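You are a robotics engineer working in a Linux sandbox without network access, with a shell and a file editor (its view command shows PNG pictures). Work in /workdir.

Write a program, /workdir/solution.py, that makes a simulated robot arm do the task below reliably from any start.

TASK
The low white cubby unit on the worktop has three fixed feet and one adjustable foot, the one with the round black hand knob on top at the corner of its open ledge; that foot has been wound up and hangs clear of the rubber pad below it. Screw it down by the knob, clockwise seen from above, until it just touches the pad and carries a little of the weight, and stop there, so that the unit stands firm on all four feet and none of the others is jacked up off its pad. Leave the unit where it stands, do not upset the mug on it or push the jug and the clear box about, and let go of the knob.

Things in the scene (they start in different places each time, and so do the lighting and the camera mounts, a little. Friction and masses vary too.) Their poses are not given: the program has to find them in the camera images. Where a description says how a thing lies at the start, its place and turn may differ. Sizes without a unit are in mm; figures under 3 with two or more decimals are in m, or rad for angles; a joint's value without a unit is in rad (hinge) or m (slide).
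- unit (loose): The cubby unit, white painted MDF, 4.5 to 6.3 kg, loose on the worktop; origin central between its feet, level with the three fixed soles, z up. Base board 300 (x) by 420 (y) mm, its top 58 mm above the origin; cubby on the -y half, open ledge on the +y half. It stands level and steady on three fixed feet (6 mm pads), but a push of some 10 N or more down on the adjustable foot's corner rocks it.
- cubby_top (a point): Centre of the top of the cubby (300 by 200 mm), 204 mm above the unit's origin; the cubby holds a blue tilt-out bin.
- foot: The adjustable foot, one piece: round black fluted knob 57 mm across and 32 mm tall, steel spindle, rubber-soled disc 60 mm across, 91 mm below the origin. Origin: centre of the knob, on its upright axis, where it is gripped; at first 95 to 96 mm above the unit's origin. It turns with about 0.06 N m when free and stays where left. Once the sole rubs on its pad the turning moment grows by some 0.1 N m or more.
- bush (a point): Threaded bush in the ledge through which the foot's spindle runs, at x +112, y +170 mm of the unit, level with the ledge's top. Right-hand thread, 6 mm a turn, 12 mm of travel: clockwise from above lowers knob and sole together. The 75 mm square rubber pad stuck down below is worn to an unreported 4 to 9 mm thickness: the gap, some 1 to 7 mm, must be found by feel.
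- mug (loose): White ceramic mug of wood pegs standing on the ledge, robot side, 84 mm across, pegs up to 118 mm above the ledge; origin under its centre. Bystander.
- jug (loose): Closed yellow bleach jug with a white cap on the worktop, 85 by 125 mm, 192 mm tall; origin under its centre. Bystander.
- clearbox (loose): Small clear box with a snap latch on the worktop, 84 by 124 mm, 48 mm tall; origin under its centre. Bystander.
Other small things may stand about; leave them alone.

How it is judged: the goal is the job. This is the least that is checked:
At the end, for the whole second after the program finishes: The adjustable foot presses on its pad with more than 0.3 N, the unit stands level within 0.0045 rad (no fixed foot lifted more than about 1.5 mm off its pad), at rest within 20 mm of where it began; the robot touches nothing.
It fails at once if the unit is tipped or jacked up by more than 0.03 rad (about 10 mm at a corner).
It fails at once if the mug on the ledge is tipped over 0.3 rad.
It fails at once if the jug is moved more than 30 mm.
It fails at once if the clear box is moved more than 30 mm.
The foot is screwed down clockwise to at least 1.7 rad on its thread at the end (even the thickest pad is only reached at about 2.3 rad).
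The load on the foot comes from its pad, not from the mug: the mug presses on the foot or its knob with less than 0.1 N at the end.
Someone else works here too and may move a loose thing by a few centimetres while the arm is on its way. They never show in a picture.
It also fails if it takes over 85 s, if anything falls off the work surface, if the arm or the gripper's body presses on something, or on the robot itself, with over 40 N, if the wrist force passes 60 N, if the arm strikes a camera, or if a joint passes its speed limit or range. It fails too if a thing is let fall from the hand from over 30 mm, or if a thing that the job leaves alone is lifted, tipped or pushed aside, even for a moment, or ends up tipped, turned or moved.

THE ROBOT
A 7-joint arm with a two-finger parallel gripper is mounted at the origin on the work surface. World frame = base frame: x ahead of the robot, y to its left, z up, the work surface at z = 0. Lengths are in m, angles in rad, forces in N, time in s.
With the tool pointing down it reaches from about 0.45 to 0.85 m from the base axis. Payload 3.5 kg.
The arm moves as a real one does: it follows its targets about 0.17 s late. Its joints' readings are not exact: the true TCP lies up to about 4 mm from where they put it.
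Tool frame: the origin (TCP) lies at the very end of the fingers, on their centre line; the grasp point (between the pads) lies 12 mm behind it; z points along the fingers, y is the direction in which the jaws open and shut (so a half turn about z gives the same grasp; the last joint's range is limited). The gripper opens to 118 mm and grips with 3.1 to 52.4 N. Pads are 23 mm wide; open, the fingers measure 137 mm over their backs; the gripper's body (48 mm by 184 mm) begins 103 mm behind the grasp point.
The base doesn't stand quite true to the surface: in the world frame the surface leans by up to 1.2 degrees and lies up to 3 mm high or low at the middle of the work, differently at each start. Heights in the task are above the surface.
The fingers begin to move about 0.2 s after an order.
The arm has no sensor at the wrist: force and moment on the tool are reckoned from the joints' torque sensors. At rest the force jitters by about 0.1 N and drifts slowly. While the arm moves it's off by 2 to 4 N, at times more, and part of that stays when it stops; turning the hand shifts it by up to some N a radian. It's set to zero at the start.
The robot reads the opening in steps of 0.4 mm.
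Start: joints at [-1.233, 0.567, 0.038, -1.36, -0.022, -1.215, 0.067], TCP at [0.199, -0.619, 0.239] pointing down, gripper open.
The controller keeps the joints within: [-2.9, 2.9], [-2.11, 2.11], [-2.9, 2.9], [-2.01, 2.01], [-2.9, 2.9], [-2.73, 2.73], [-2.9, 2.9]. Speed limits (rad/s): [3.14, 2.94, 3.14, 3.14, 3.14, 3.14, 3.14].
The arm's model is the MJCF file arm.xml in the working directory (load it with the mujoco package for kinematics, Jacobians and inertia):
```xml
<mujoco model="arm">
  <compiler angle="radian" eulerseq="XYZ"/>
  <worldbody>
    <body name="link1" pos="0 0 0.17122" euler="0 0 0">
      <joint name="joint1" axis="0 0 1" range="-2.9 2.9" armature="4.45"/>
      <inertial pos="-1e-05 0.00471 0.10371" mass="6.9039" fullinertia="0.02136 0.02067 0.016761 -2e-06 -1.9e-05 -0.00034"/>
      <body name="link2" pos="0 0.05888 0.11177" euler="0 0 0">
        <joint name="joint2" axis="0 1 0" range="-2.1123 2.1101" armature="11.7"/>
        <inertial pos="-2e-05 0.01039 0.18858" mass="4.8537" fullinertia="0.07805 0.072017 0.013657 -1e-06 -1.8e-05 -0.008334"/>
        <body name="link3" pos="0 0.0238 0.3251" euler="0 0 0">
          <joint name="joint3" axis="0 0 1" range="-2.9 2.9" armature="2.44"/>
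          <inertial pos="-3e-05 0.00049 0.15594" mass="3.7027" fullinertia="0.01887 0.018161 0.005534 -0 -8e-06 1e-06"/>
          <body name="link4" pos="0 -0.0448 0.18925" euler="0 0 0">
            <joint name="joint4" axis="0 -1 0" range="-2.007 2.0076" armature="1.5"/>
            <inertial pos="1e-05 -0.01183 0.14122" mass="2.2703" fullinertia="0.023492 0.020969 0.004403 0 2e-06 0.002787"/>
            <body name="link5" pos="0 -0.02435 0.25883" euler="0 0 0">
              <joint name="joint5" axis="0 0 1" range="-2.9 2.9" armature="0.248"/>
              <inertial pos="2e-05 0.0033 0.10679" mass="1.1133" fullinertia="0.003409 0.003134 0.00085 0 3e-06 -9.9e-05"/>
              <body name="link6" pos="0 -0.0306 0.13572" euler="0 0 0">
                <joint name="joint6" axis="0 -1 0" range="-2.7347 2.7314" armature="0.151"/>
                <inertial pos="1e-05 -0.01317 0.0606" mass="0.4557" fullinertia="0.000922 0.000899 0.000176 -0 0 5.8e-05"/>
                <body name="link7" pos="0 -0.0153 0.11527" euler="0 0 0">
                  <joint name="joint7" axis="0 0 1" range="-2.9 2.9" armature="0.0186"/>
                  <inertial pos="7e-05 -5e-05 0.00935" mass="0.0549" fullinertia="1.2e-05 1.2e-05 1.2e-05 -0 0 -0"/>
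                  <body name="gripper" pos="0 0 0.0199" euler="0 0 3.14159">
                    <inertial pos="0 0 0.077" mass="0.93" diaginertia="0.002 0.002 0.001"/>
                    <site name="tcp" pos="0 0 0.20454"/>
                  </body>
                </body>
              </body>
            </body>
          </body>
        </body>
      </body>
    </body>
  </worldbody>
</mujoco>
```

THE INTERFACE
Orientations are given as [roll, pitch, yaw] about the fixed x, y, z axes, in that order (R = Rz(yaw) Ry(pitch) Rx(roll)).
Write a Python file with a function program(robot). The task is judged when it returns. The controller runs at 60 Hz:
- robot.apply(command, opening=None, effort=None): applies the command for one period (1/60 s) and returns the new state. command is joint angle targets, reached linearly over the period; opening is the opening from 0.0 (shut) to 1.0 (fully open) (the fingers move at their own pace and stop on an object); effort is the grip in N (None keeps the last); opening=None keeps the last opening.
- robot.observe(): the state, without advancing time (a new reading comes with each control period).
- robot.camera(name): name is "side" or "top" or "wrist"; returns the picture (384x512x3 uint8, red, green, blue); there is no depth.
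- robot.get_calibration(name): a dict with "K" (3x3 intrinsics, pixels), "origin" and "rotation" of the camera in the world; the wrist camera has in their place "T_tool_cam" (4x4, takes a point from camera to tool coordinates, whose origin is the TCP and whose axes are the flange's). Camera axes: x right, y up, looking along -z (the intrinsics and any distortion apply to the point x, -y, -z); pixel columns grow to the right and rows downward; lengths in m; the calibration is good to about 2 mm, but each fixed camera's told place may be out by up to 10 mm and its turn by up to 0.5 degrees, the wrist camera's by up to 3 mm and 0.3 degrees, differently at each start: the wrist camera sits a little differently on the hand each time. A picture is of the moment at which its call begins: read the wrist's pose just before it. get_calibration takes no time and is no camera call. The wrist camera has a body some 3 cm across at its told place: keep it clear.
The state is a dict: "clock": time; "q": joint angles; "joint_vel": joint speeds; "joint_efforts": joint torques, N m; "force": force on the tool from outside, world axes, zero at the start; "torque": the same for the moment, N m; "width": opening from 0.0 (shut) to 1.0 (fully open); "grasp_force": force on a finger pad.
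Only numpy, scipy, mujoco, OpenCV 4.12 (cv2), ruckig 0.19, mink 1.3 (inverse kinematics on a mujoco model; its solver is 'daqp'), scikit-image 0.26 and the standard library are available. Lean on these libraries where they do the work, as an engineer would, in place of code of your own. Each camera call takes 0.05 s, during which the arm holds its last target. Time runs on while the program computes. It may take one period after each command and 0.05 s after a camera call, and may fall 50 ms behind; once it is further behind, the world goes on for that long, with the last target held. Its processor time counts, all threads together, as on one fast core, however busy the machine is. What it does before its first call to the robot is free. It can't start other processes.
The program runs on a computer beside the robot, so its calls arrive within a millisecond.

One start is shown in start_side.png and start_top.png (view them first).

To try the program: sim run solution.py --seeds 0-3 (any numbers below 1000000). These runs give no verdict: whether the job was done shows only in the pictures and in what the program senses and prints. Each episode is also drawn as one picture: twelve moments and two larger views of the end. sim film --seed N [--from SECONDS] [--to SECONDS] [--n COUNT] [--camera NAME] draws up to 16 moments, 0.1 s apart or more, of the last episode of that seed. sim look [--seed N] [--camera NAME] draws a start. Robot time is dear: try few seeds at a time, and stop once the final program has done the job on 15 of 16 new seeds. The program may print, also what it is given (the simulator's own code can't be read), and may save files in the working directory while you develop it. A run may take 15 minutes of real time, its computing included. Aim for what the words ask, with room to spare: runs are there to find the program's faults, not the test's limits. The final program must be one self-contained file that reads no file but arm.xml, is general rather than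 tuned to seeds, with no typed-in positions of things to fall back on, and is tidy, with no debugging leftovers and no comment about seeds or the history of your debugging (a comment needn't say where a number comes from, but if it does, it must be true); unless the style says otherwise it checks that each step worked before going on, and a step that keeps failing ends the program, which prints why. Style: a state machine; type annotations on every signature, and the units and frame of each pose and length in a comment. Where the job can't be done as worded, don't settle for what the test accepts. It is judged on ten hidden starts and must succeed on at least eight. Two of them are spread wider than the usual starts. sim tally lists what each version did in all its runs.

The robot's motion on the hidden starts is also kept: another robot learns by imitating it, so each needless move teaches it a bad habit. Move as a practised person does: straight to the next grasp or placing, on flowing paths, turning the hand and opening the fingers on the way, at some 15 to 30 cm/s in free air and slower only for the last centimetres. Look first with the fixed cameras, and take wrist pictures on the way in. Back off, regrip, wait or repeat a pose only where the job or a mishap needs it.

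View /workdir/start_side.png

View /workdir/start_top.png

```bash
cd /workdir; ls -la; sim --help; nproc; python -V
```

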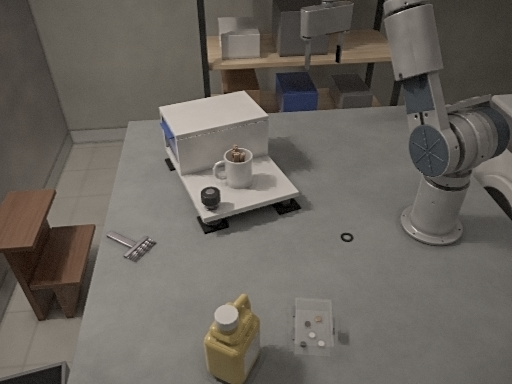

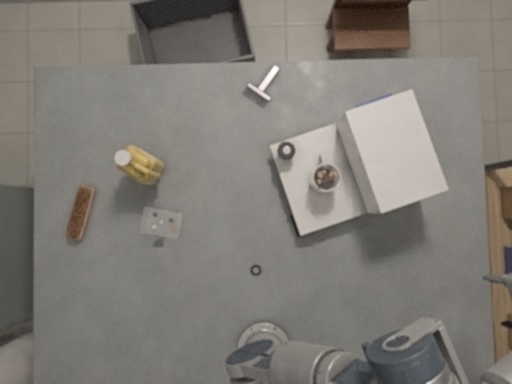

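```text
total 496
drwxr-xr-x  3 agent agent   4096 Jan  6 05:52 .
drwxr-xr-x 23 root  root    4096 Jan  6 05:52 ..
-rw-r--r--  1 agent agent   2404 Jan  1  1970 arm.xml
drwxr-xr-x  2 agent agent   4096 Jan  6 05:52 pics
-rw-r--r--  1 agent agent 248775 Jan  1  1970 start_side.png
-rw-r--r--  1 agent agent 237826 Jan  1  1970 start_top.png
usage: sim [-h] {run,look,film,tally} ...

positional arguments:
  {run,look,film,tally}

options:
  -h, --help            show this help message and exit
4
Python 3.13.15
```

```bash
cd /workdir; sim run --help; sim look --help; sim film --help; ls pics; for s in 1 2 3 4 5 6 7 8; do sim look --seed $s; done; ls -R . 
```

```text
usage: sim run [-h] [--seeds SEEDS] [--film] program

positional arguments:
  program

options:
  -h, --help     show this help message and exit
  --seeds SEEDS
  --film
usage: sim look [-h] [--seed SEED] [--camera CAMERA]

options:
  -h, --help       show this help message and exit
  --seed SEED
  --camera CAMERA
usage: sim film [-h] [--seed SEED] [--from START] [--to STOP] [--n N]
                [--camera CAMERA]

options:
  -h, --help       show this help message and exit
  --seed SEED
  --from START
  --to STOP
  --n N
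  --camera CAMERA
picture: /workdir/pics/look_1.png
picture: /workdir/pics/look_2.png
picture: /workdir/pics/look_3.png
picture: /workdir/pics/look_4.png
picture: /workdir/pics/look_5.png
picture: /workdir/pics/look_6.png
picture: /workdir/pics/look_7.png
picture: /workdir/pics/look_8.png
.:
arm.xml
pics
start_side.png
start_top.png

./pics:
look_1.png
look_2.png
look_3.png
look_4.png
look_5.png
look_6.png
look_7.png
look_8.png
```

View /workdir/pics/look_1.png

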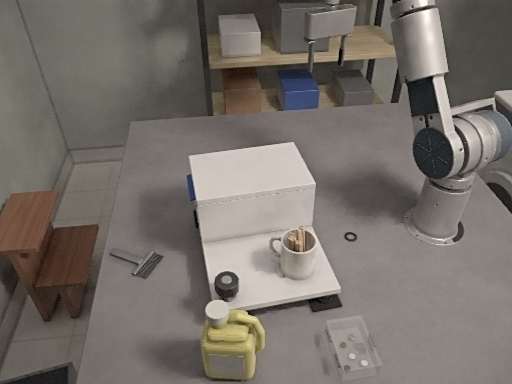

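```bash
cd /workdir; mkdir -p data; cat > cap.py <<'E'
import pickle, glob, numpy as np
def program(robot):
    d={'s':robot.observe()}
    for n in ('top','side','wrist'):
        d[n]=robot.camera(n); d['c'+n]=robot.get_calibration(n)
    k=len(glob.glob('data/cap*.pkl'))
    import hashlib
    name=hashlib.md5(d['top'].tobytes()).hexdigest()[:6]
    pickle.dump(d,open(f'data/cap_{name}.pkl','wb'))
    print(name)
    if k==0: print({a:b for a,b in d.items() if a not in('top','side','wrist')})
E
time sim run cap.py --seeds 0-11; ls data
```

```text
seed 0: ran (1.45 s)
  peaks (forces smoothed over 0.04 s; joint_speed as a share of its limit): {'wrist_N': 0.11, 'joint_speed': 0.0}
  printed:
    7b48d4
seed 1: ran (1.45 s)
  peaks (forces smoothed over 0.04 s; joint_speed as a share of its limit): {'wrist_N': 0.11, 'joint_speed': 0.0}
  printed:
    ba3a83
seed 2: ran (1.45 s)
  peaks (forces smoothed over 0.04 s; joint_speed as a share of its limit): {'wrist_N': 0.1, 'joint_speed': 0.0}
  printed:
    b92f32
    {'s': {'clock': 0.0, 'q': array([-1.23313801,  0.5674452 ,  0.03863647, -1.36060499, -0.02203878,
           -1.21525907,  0.06700821]), 'joint_vel': array([ 6.91624783e-04,  4.09932740e-04,  4.15976649e-04, -7.53596956e-04,
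            8.65458474e-04,  1.21227606e-04, -4.74732969e-05]), 'joint_efforts': array([-3.90138348e-01, -5.41613534e+01, -1.74985469e+00,  1.18821276e+01,
           -5.85879770e-01,  1.31237098e-02, -9.71831816e-04]), 'force': array([0., 0., 0.]), 'torque': array([ 0.00051066,  0.00266417, -0.00145101]), 'grasp_force': 0.0, 'width': 1.0001356852103123}, 'ctop': {'K': array([[387.8384585 ,   0.        , 261.69399722],
           [  0.        , 387.8384585 , 189.94374076],
           [  0.        ,   0.        ,   1.        ]]), 'origin': array([ 0.42690677, -0.00855451,  1.3059359 ]), 'rotation': array([ 0.09216233, -0.01116745, -1.55692417])}, 'cside': {'K': array([[437.63080449,   0.        , 252.21370846],
           [  0.        , 437.63080449, 200.62881196],
           [  0.        ,   0.        ,   1.        ]]), 'origin': array([0.60927455, 0.87021388, 0.90687846]), 'rotation': array([8.58172510e-01, 1.63377027e-03, 3.07405571e+00])}, 'cwrist': {'K': array([[326.50107648,   0.        , 256.61012636],
           [  0.        , 326.50107648, 190.39841105],
           [  0.        ,   0.        ,   1.        ]]), 'T_tool_cam': array([[ 4.78328663e-04,  9.62727347e-01,  2.70473337e-01,
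             8.25412897e-02],
           [ 9.99999871e-01, -5.06082028e-04,  3.28698060e-05,
             1.41342690e-02],
           [ 1.68526356e-04,  2.70473286e-01, -9.62727466e-01,
            -1.84125023e-01],
           [ 0.00000000e+00,  0.00000000e+00,  0.00000000e+00,
             1.00000000e+00]])}}
seed 3: ran (1.45 s)
  peaks (forces smoothed over 0.04 s; joint_speed as a share of its limit): {'wrist_N': 0.12, 'joint_speed': 0.0}
  printed:
    2b760f
seed 4: ran (1.45 s)
  peaks (forces smoothed over 0.04 s; joint_speed as a share of its limit): {'wrist_N': 0.1, 'joint_speed': 0.0}
  printed:
    45f61a
seed 5: ran (1.45 s)
  peaks (forces smoothed over 0.04 s; joint_speed as a share of its limit): {'wrist_N': 0.1, 'joint_speed': 0.0}
  printed:
    0ecc33
seed 6: ran (1.45 s)
  peaks (forces smoothed over 0.04 s; joint_speed as a share of its limit): {'wrist_N': 0.11, 'joint_speed': 0.0}
  printed:
    fbcddb
seed 7: ran (1.45 s)
  peaks (forces smoothed over 0.04 s; joint_speed as a share of its limit): {'wrist_N': 0.12, 'joint_speed': 0.0}
  printed:
    236d92
seed 8: ran (1.45 s)
  peaks (forces smoothed over 0.04 s; joint_speed as a share of its limit): {'wrist_N': 0.11, 'joint_speed': 0.0}
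  printed:
    4450e7
seed 9: ran (1.45 s)
  peaks (forces smoothed over 0.04 s; joint_speed as a share of its limit): {'wrist_N': 0.11, 'joint_speed': 0.0}
  printed:
    61e109
seed 10: ran (1.45 s)
  peaks (forces smoothed over 0.04 s; joint_speed as a share of its limit): {'wrist_N': 0.12, 'joint_speed': 0.0}
  printed:
    639a85
seed 11: ran (1.45 s)
  peaks (forces smoothed over 0.04 s; joint_speed as a share of its limit): {'wrist_N': 0.1, 'joint_speed': 0.0}
  printed:
    15a5df
12 run
cap_0ecc33.pkl
cap_15a5df.pkl
cap_236d92.pkl
cap_2b760f.pkl
cap_4450e7.pkl
cap_45f61a.pkl
cap_61e109.pkl
cap_639a85.pkl
cap_7b48d4.pkl
cap_b92f32.pkl
cap_ba3a83.pkl
cap_fbcddb.pkl

real	0m10.430s
user	0m0.039s
sys	0m0.004s
```

```bash
cd /workdir; i=0; for h in 7b48d4 ba3a83 b92f32 2b760f 45f61a 0ecc33 fbcddb 236d92 4450e7 61e109 639a85 15a5df; do mv data/cap_$h.pkl data/s$i.pkl; i=$((i+1)); done
cat > mont.py <<'E'
import pickle,cv2,numpy as np
D=[pickle.load(open(f'data/s{i}.pkl','rb')) for i in range(12)]
for n in('top','side'):
    cv2.imwrite(f'pics/m_{n}.png',np.vstack([np.hstack([d[n] for d in D[r*4:r*4+4]]) for r in range(3)])[...,::-1])
cv2.imwrite('pics/w.png',D[0]['wrist'][...,::-1])
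for d in D: print(d['ctop']['origin'].round(3),d['ctop']['K'][0,0].round(),d['cside']['origin'].round(3),d['cwrist']['T_tool_cam'][:3,3].round(3),d['s']['q'].round(3))
E
python mont.py
```

View /workdir/pics/m_top.png

View /workdir/pics/m_side.png

View /workdir/pics/w.png

```text
[ 0.439 -0.032  1.282] 388.0 [0.616 0.853 0.87 ] [ 0.083  0.014 -0.184] [-1.233  0.567  0.039 -1.361 -0.022 -1.215  0.067]
[ 0.438 -0.004  1.298] 388.0 [0.629 0.877 0.87 ] [ 0.083  0.014 -0.184] [-1.233  0.567  0.039 -1.361 -0.022 -1.215  0.067]
[ 0.427 -0.009  1.306] 388.0 [0.609 0.87  0.907] [ 0.083  0.014 -0.184] [-1.233  0.567  0.039 -1.361 -0.022 -1.215  0.067]
[ 0.418 -0.014  1.303] 388.0 [0.578 0.885 0.864] [ 0.083  0.014 -0.184] [-1.233  0.567  0.039 -1.361 -0.022 -1.215  0.067]
[ 0.434 -0.015  1.303] 388.0 [0.641 0.851 0.886] [ 0.083  0.014 -0.184] [-1.233  0.567  0.039 -1.361 -0.022 -1.215  0.067]
[ 0.429 -0.017  1.287] 388.0 [0.596 0.857 0.894] [ 0.083  0.014 -0.184] [-1.233  0.567  0.039 -1.361 -0.022 -1.215  0.067]
[ 0.472 -0.024  1.296] 388.0 [0.626 0.864 0.878] [ 0.083  0.014 -0.184] [-1.233  0.567  0.039 -1.361 -0.022 -1.215  0.067]
[ 0.4   -0.038  1.282] 388.0 [0.588 0.846 0.896] [ 0.083  0.014 -0.184] [-1.233  0.567  0.039 -1.361 -0.022 -1.215  0.067]
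[0.46  0.002 1.296] 388.0 [0.635 0.863 0.896] [ 0.083  0.014 -0.184] [-1.233  0.567  0.039 -1.361 -0.022 -1.215  0.067]
[0.449 0.004 1.304] 388.0 [0.64  0.886 0.87 ] [ 0.083  0.014 -0.184] [-1.233  0.567  0.039 -1.361 -0.022 -1.215  0.067]
[ 0.474 -0.029  1.31 ] 388.0 [0.644 0.878 0.906] [ 0.083  0.014 -0.184] [-1.233  0.567  0.039 -1.361 -0.022 -1.215  0.067]
[ 0.413 -0.006  1.306] 388.0 [0.617 0.866 0.897] [ 0.083  0.014 -0.184] [-1.233  0.567  0.039 -1.361 -0.022 -1.215  0.067]
```

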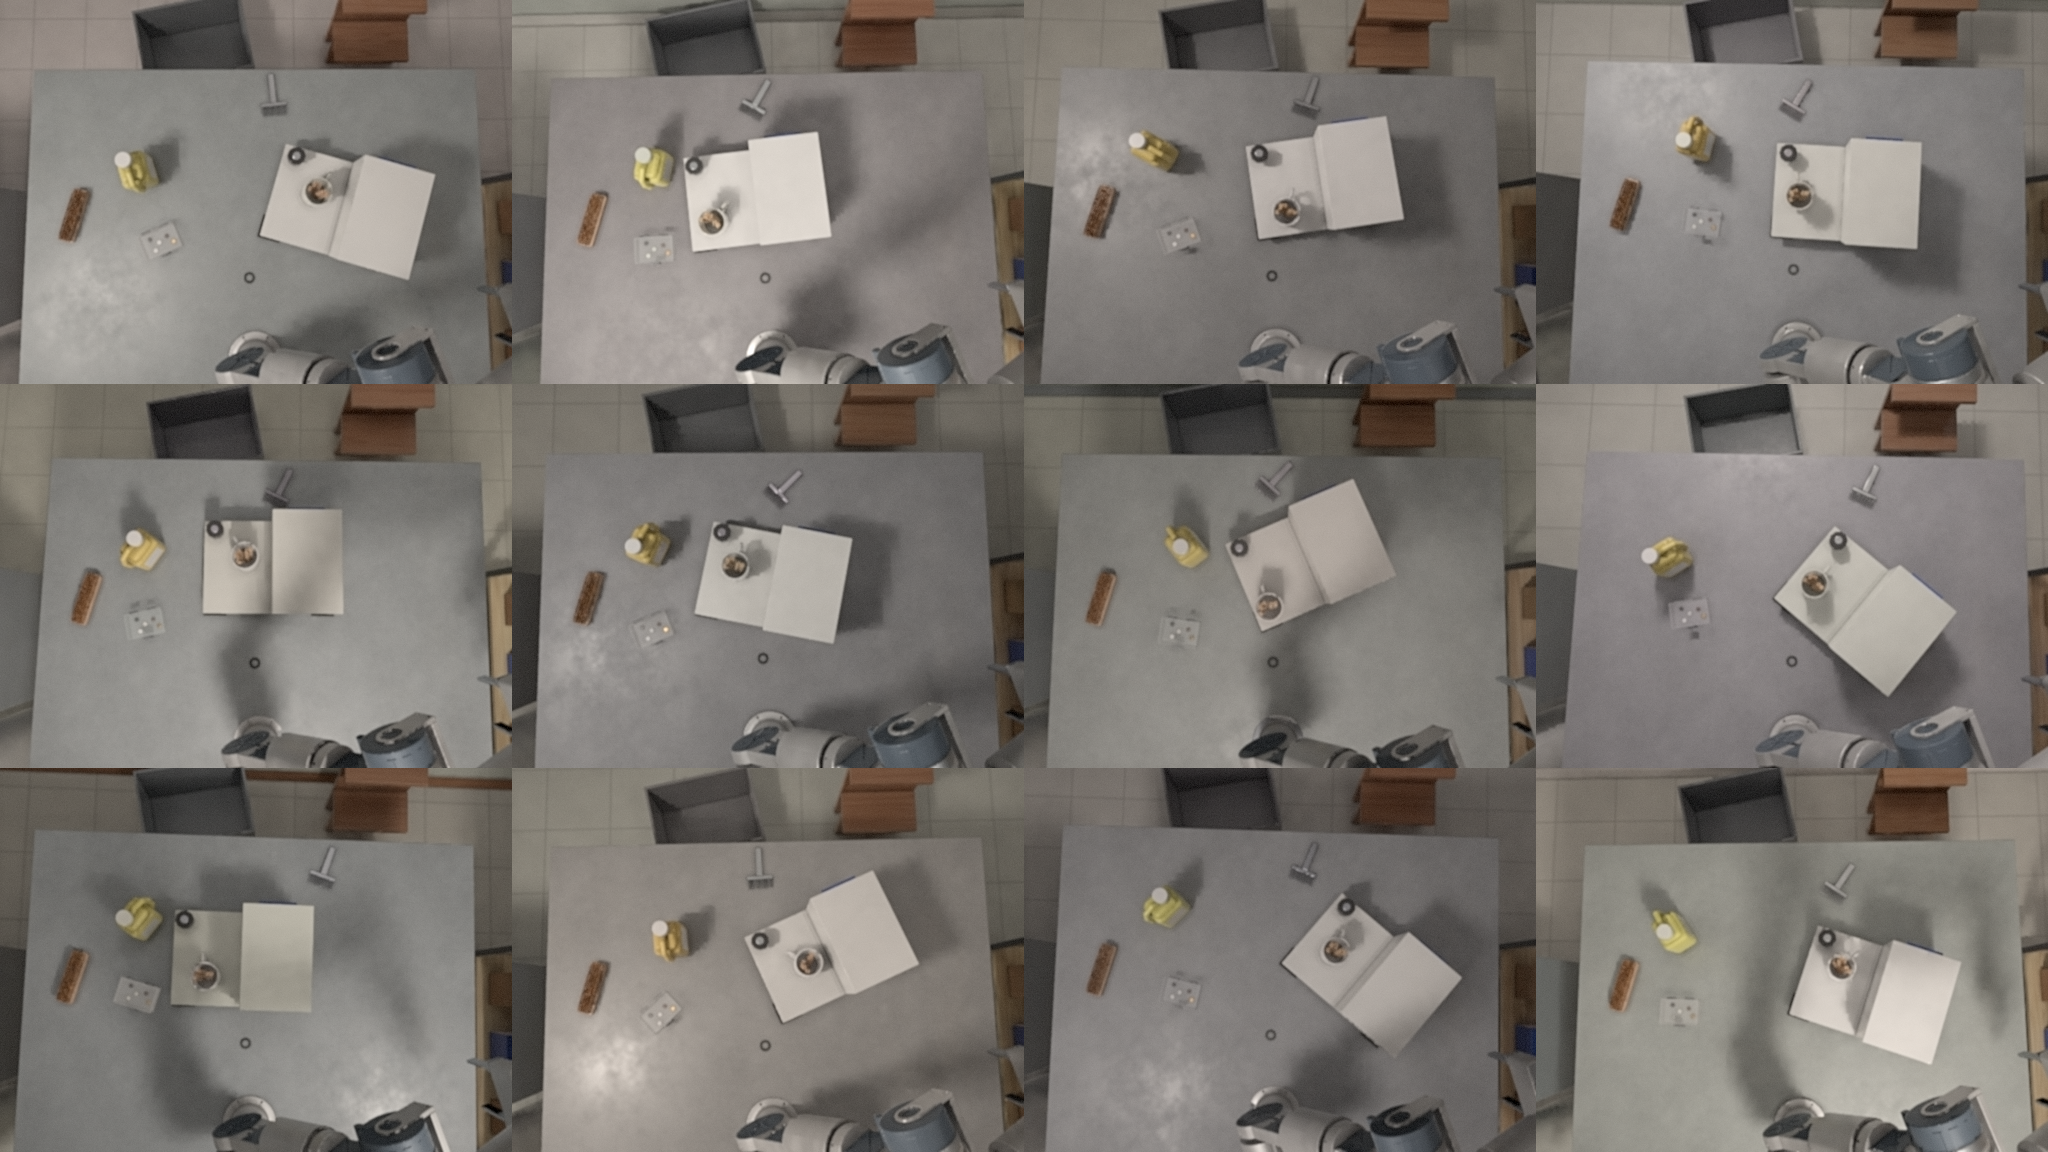

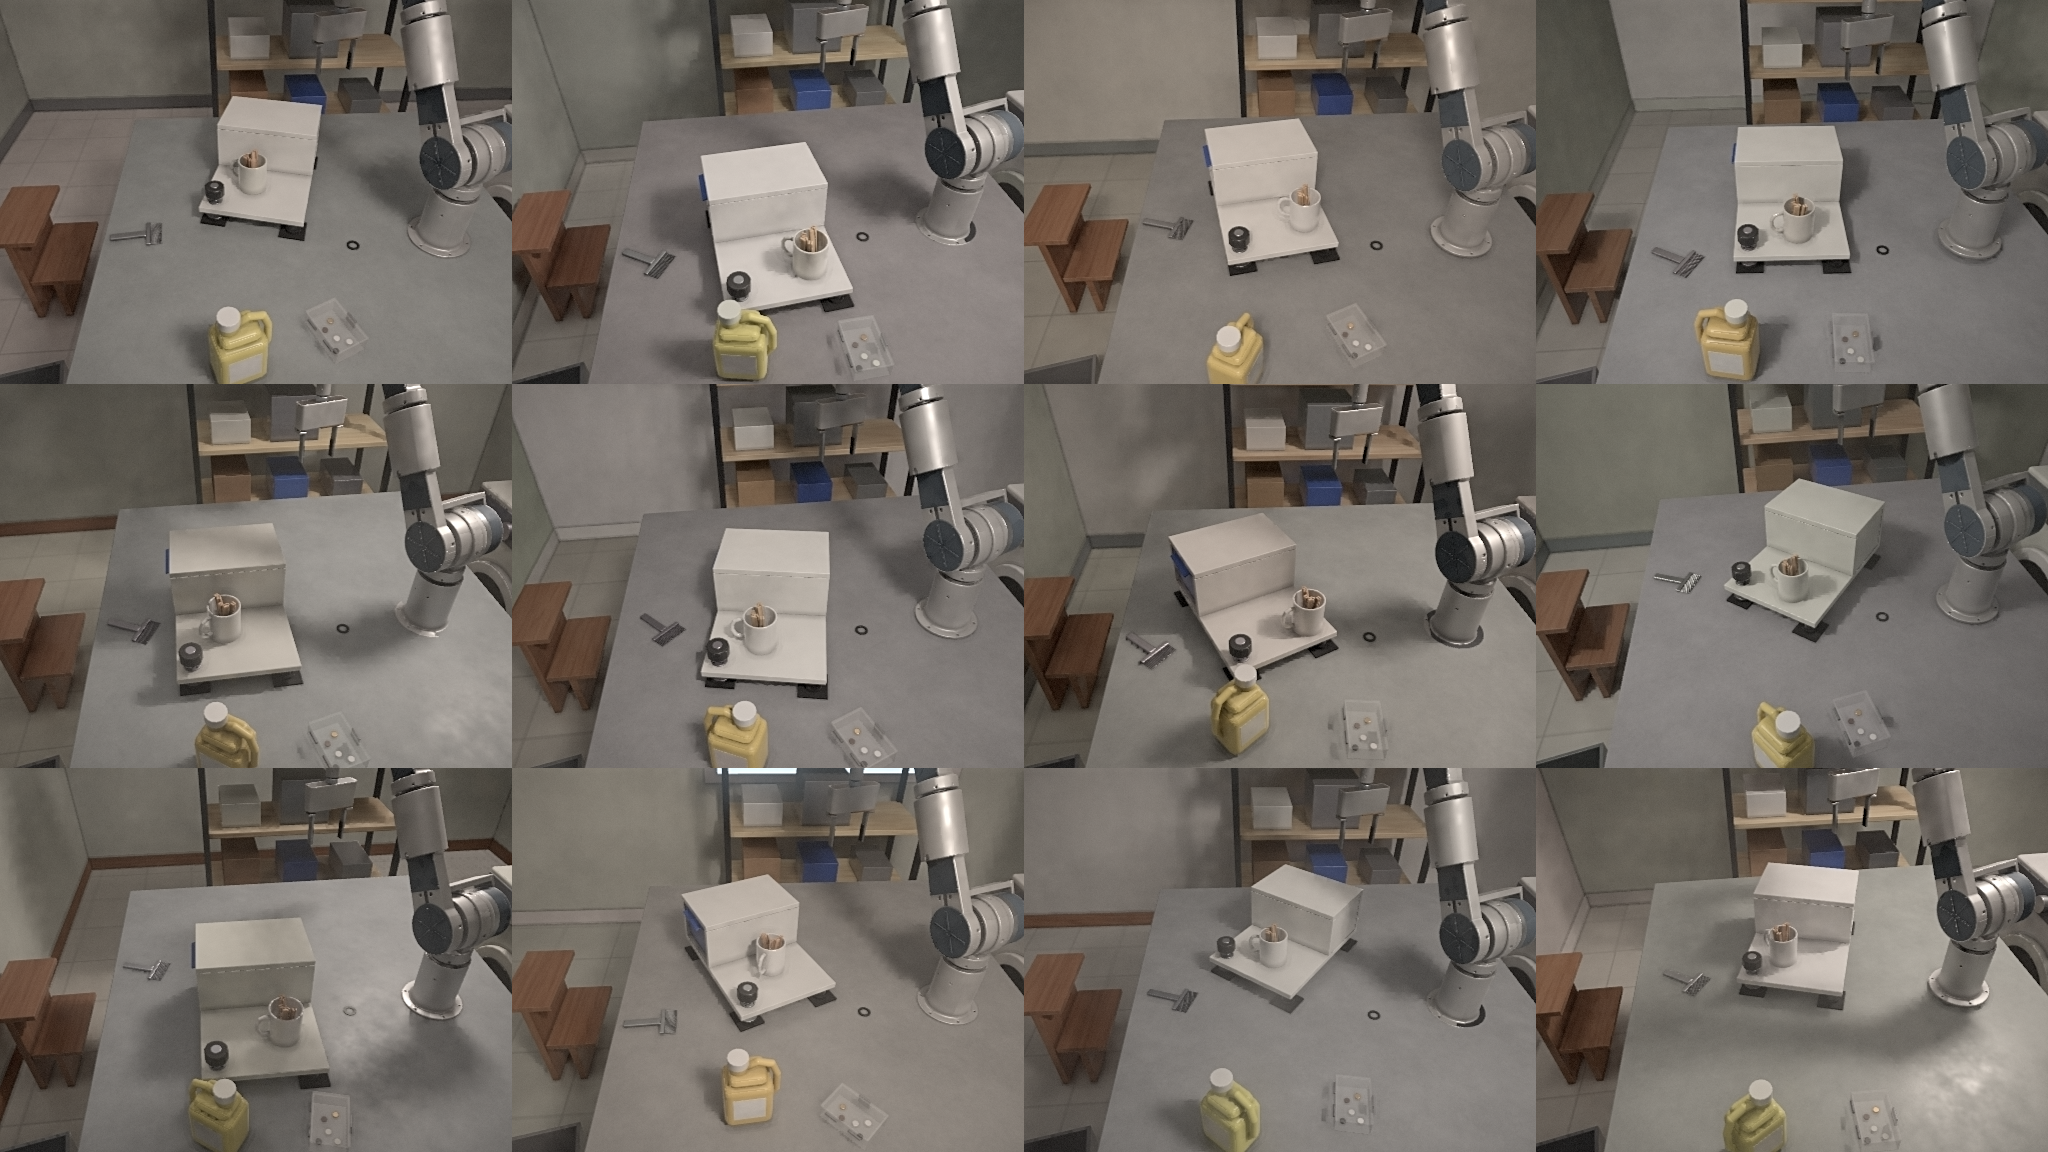

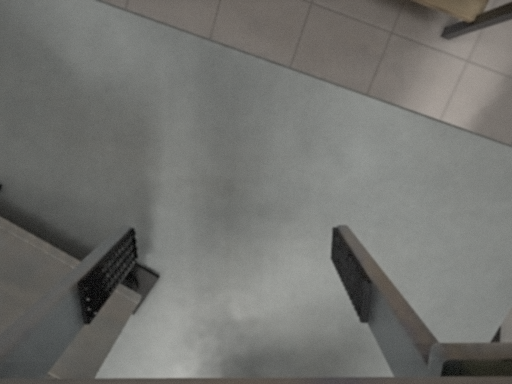

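```bash
cd /workdir; cat > z.py <<'E'
import pickle,cv2,numpy as np
D=[pickle.load(open(f'data/s{i}.pkl','rb')) for i in range(12)]
T={0:(296,156),3:(252,153),4:(214,145),5:(210,148),9:(248,173),11:(291,169)}
S={0:(214,190),3:(212,236),4:(190,272),5:(205,267),9:(235,224),11:(215,193)}
r1=[cv2.resize(D[i]['top'][v-20:v+60,u-30:u+50],None,fx=4,fy=4,interpolation=cv2.INTER_CUBIC) for i,(u,v) in T.items()]
r2=[cv2.resize(D[i]['side'][v-60:v+40,u-25:u+75],(320,320),interpolation=cv2.INTER_CUBIC) for i,(u,v) in S.items()]
cv2.imwrite('pics/z.png',np.vstack([np.hstack(r1),np.hstack(r2)])[...,::-1])
E
python z.py
```

View /workdir/pics/z.png

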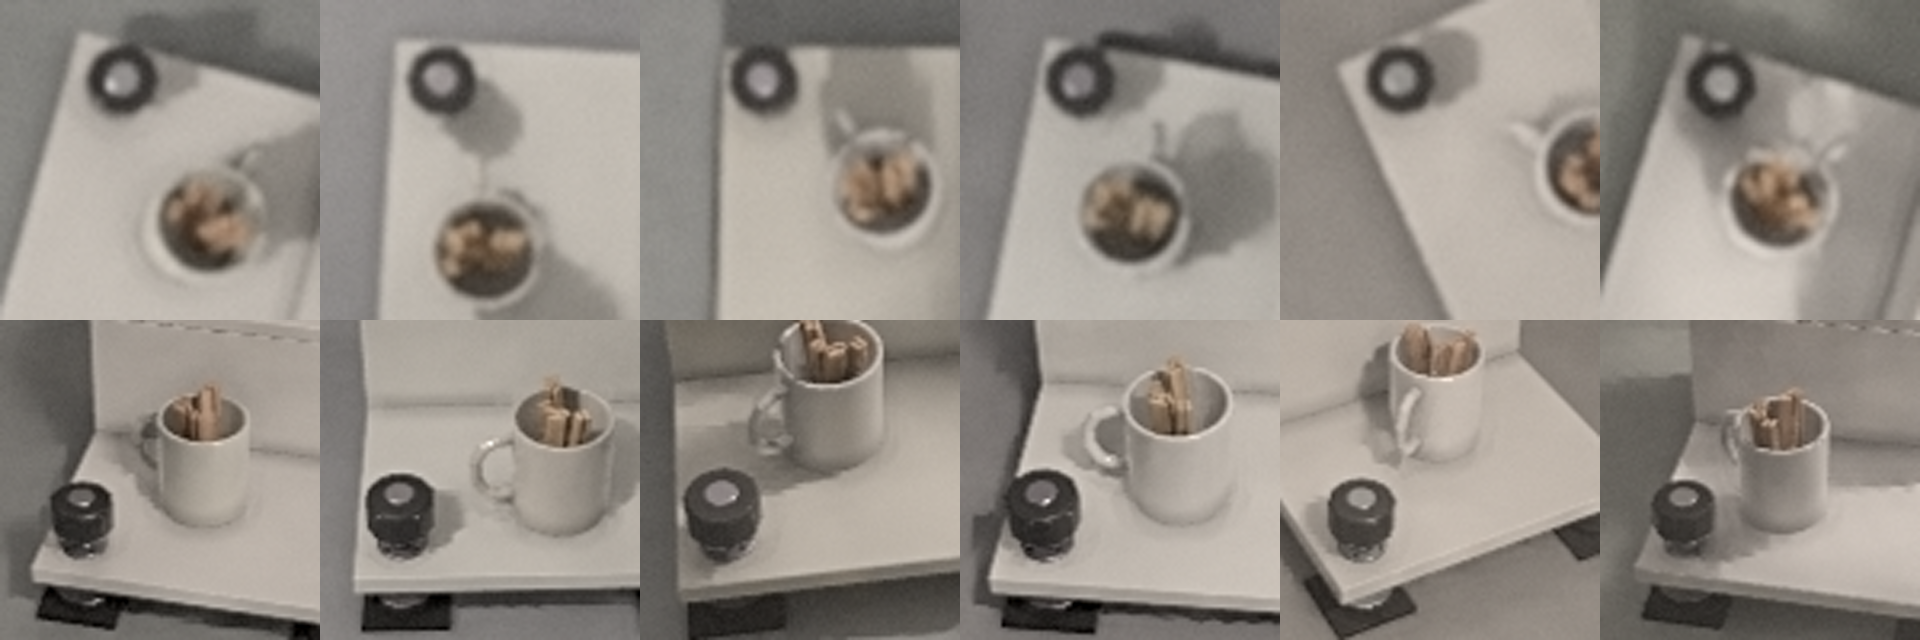

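```bash
cd /workdir; cat > per.py <<'E'
import pickle,cv2,numpy as np
from scipy.spatial.transform import Rotation as Rot
class View:
    def __init__(s,img,K,R,o): s.img,s.K,s.R,s.o=img,K,R,o; s.P=K@np.diag([1,-1,-1])@R.T
    def proj(s,p): h=(p-s.o)@s.P.T; return h[...,:2]/h[...,2:]
    def rect(s,c,half,res,img=None):
        n=int(round(half/res)); 
        H=s.P@np.column_stack([[res,0,0],[0,res,0],c-[n*res,n*res,0]-s.o])
        return cv2.warpPerspective(s.img if img is None else img,H,(2*n+1,2*n+1),flags=cv2.INTER_LINEAR|cv2.WARP_INVERSE_MAP)
def fixed(d,n):
    c=d['c'+n]; return View(d[n],c['K'],Rot.from_euler('xyz',c['rotation']).as_matrix(),c['origin'])
def tmpl(res,out=0.036):
    n=int(out/res); y,x=np.mgrid[-n:n+1,-n:n+1]*res; r=np.hypot(x,y)
    t=np.clip((r-0.028)/res+.5,0,1)+0.7*np.clip((0.012-r)/res+.5,0,1)
    return t.astype('f4')
def find(v,c,half,res):
    g=cv2.cvtColor(v.rect(c,half,res),cv2.COLOR_RGB2GRAY).astype('f4'); t=tmpl(res)
    m=cv2.matchTemplate(g,t,cv2.TM_CCOEFF_NORMED); _,s,_,l=cv2.minMaxLoc(m)
    m2=m.copy(); cv2.circle(m2,l,int(.03/res),0,-1)
    return c+np.r_[(np.array(l)-(m.shape[0]-1)/2)*res,0],s,m2.max()
if __name__=='__main__':
  for i in range(12):
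    d=pickle.load(open(f'data/s{i}.pkl','rb')); v=fixed(d,'top')
    k,s,s2=find(v,np.array([.55,0,.1175]),.5,.002)
    k2,ss,ss2=find(fixed(d,'side'),k,.1,.001)
    c=k.copy(); c[2]=.165; im=v.rect(c,.28,.002).astype('f4')
    br=np.clip((im[...,0]-im[...,2])/(im.sum(2)+30)*3-.2,0,1)*(im[...,0]-im[...,1]>im[...,1]-im[...,2]-6)
    b=cv2.GaussianBlur(br.astype('f4'),(0,0),9); _,ms,_,l=cv2.minMaxLoc(b); m=(np.array(l)-140)*.002
    print(i,k.round(3),round(s,2),round(s2,2),(k2-k).round(3),round(ss,2),round(ss2,2),m,np.hypot(*m).round(3),round(ms,3))
E
python per.py
```

```text
0 [ 0.638 -0.128  0.118] 0.79 0.65 [-0.007  0.015  0.   ] 0.59 0.51 [ 0.28  -0.188] 0.337 0.241
1 [0.608 0.242 0.118] 0.73 0.6 [ 0.007 -0.004  0.   ] 0.63 0.53 [-0.116  0.28 ] 0.303 0.249
2 [0.65  0.064 0.118] 0.8 0.58 [0.003 0.016 0.   ] 0.7 0.59 [-0.176 -0.084] 0.195 0.108
3 [0.624 0.034 0.118] 0.82 0.54 [-0.001  0.006  0.   ] 0.66 0.57 [-0.132 -0.034] 0.136 0.107
4 [0.672 0.148 0.118] 0.73 0.65 [0.007 0.01  0.   ] 0.53 0.51 [-0.09  -0.094] 0.13 0.1
5 [0.652 0.136 0.118] 0.72 0.61 [0.002 0.008 0.   ] 0.57 0.52 [-0.106 -0.038] 0.113 0.062
6 [0.614 0.12  0.118] 0.77 0.55 [0.003 0.009 0.   ] 0.62 0.56 [-0.176 -0.088] 0.197 0.046
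7 [ 0.632 -0.118  0.118] 0.82 0.6 [0.007 0.007 0.   ] 0.63 0.56 [ 0.28  -0.192] 0.34 0.158
8 [0.64  0.208 0.118] 0.75 0.64 [-0.005  0.028  0.   ] 0.58 0.58 [-0.166 -0.066] 0.179 0.072
9 [0.598 0.03  0.118] 0.84 0.54 [-0.004  0.026  0.   ] 0.63 0.6 [-0.078 -0.136] 0.157 0.072
10 [ 0.67  -0.206  0.118] 0.74 0.55 [0.004 0.023 0.   ] 0.63 0.54 [ 0.28  -0.098] 0.297 0.39
11 [ 0.584 -0.088  0.118] 0.8 0.59 [0.024 0.028 0.   ] 0.56 0.53 [-0.092 -0.036] 0.099 0.119
```

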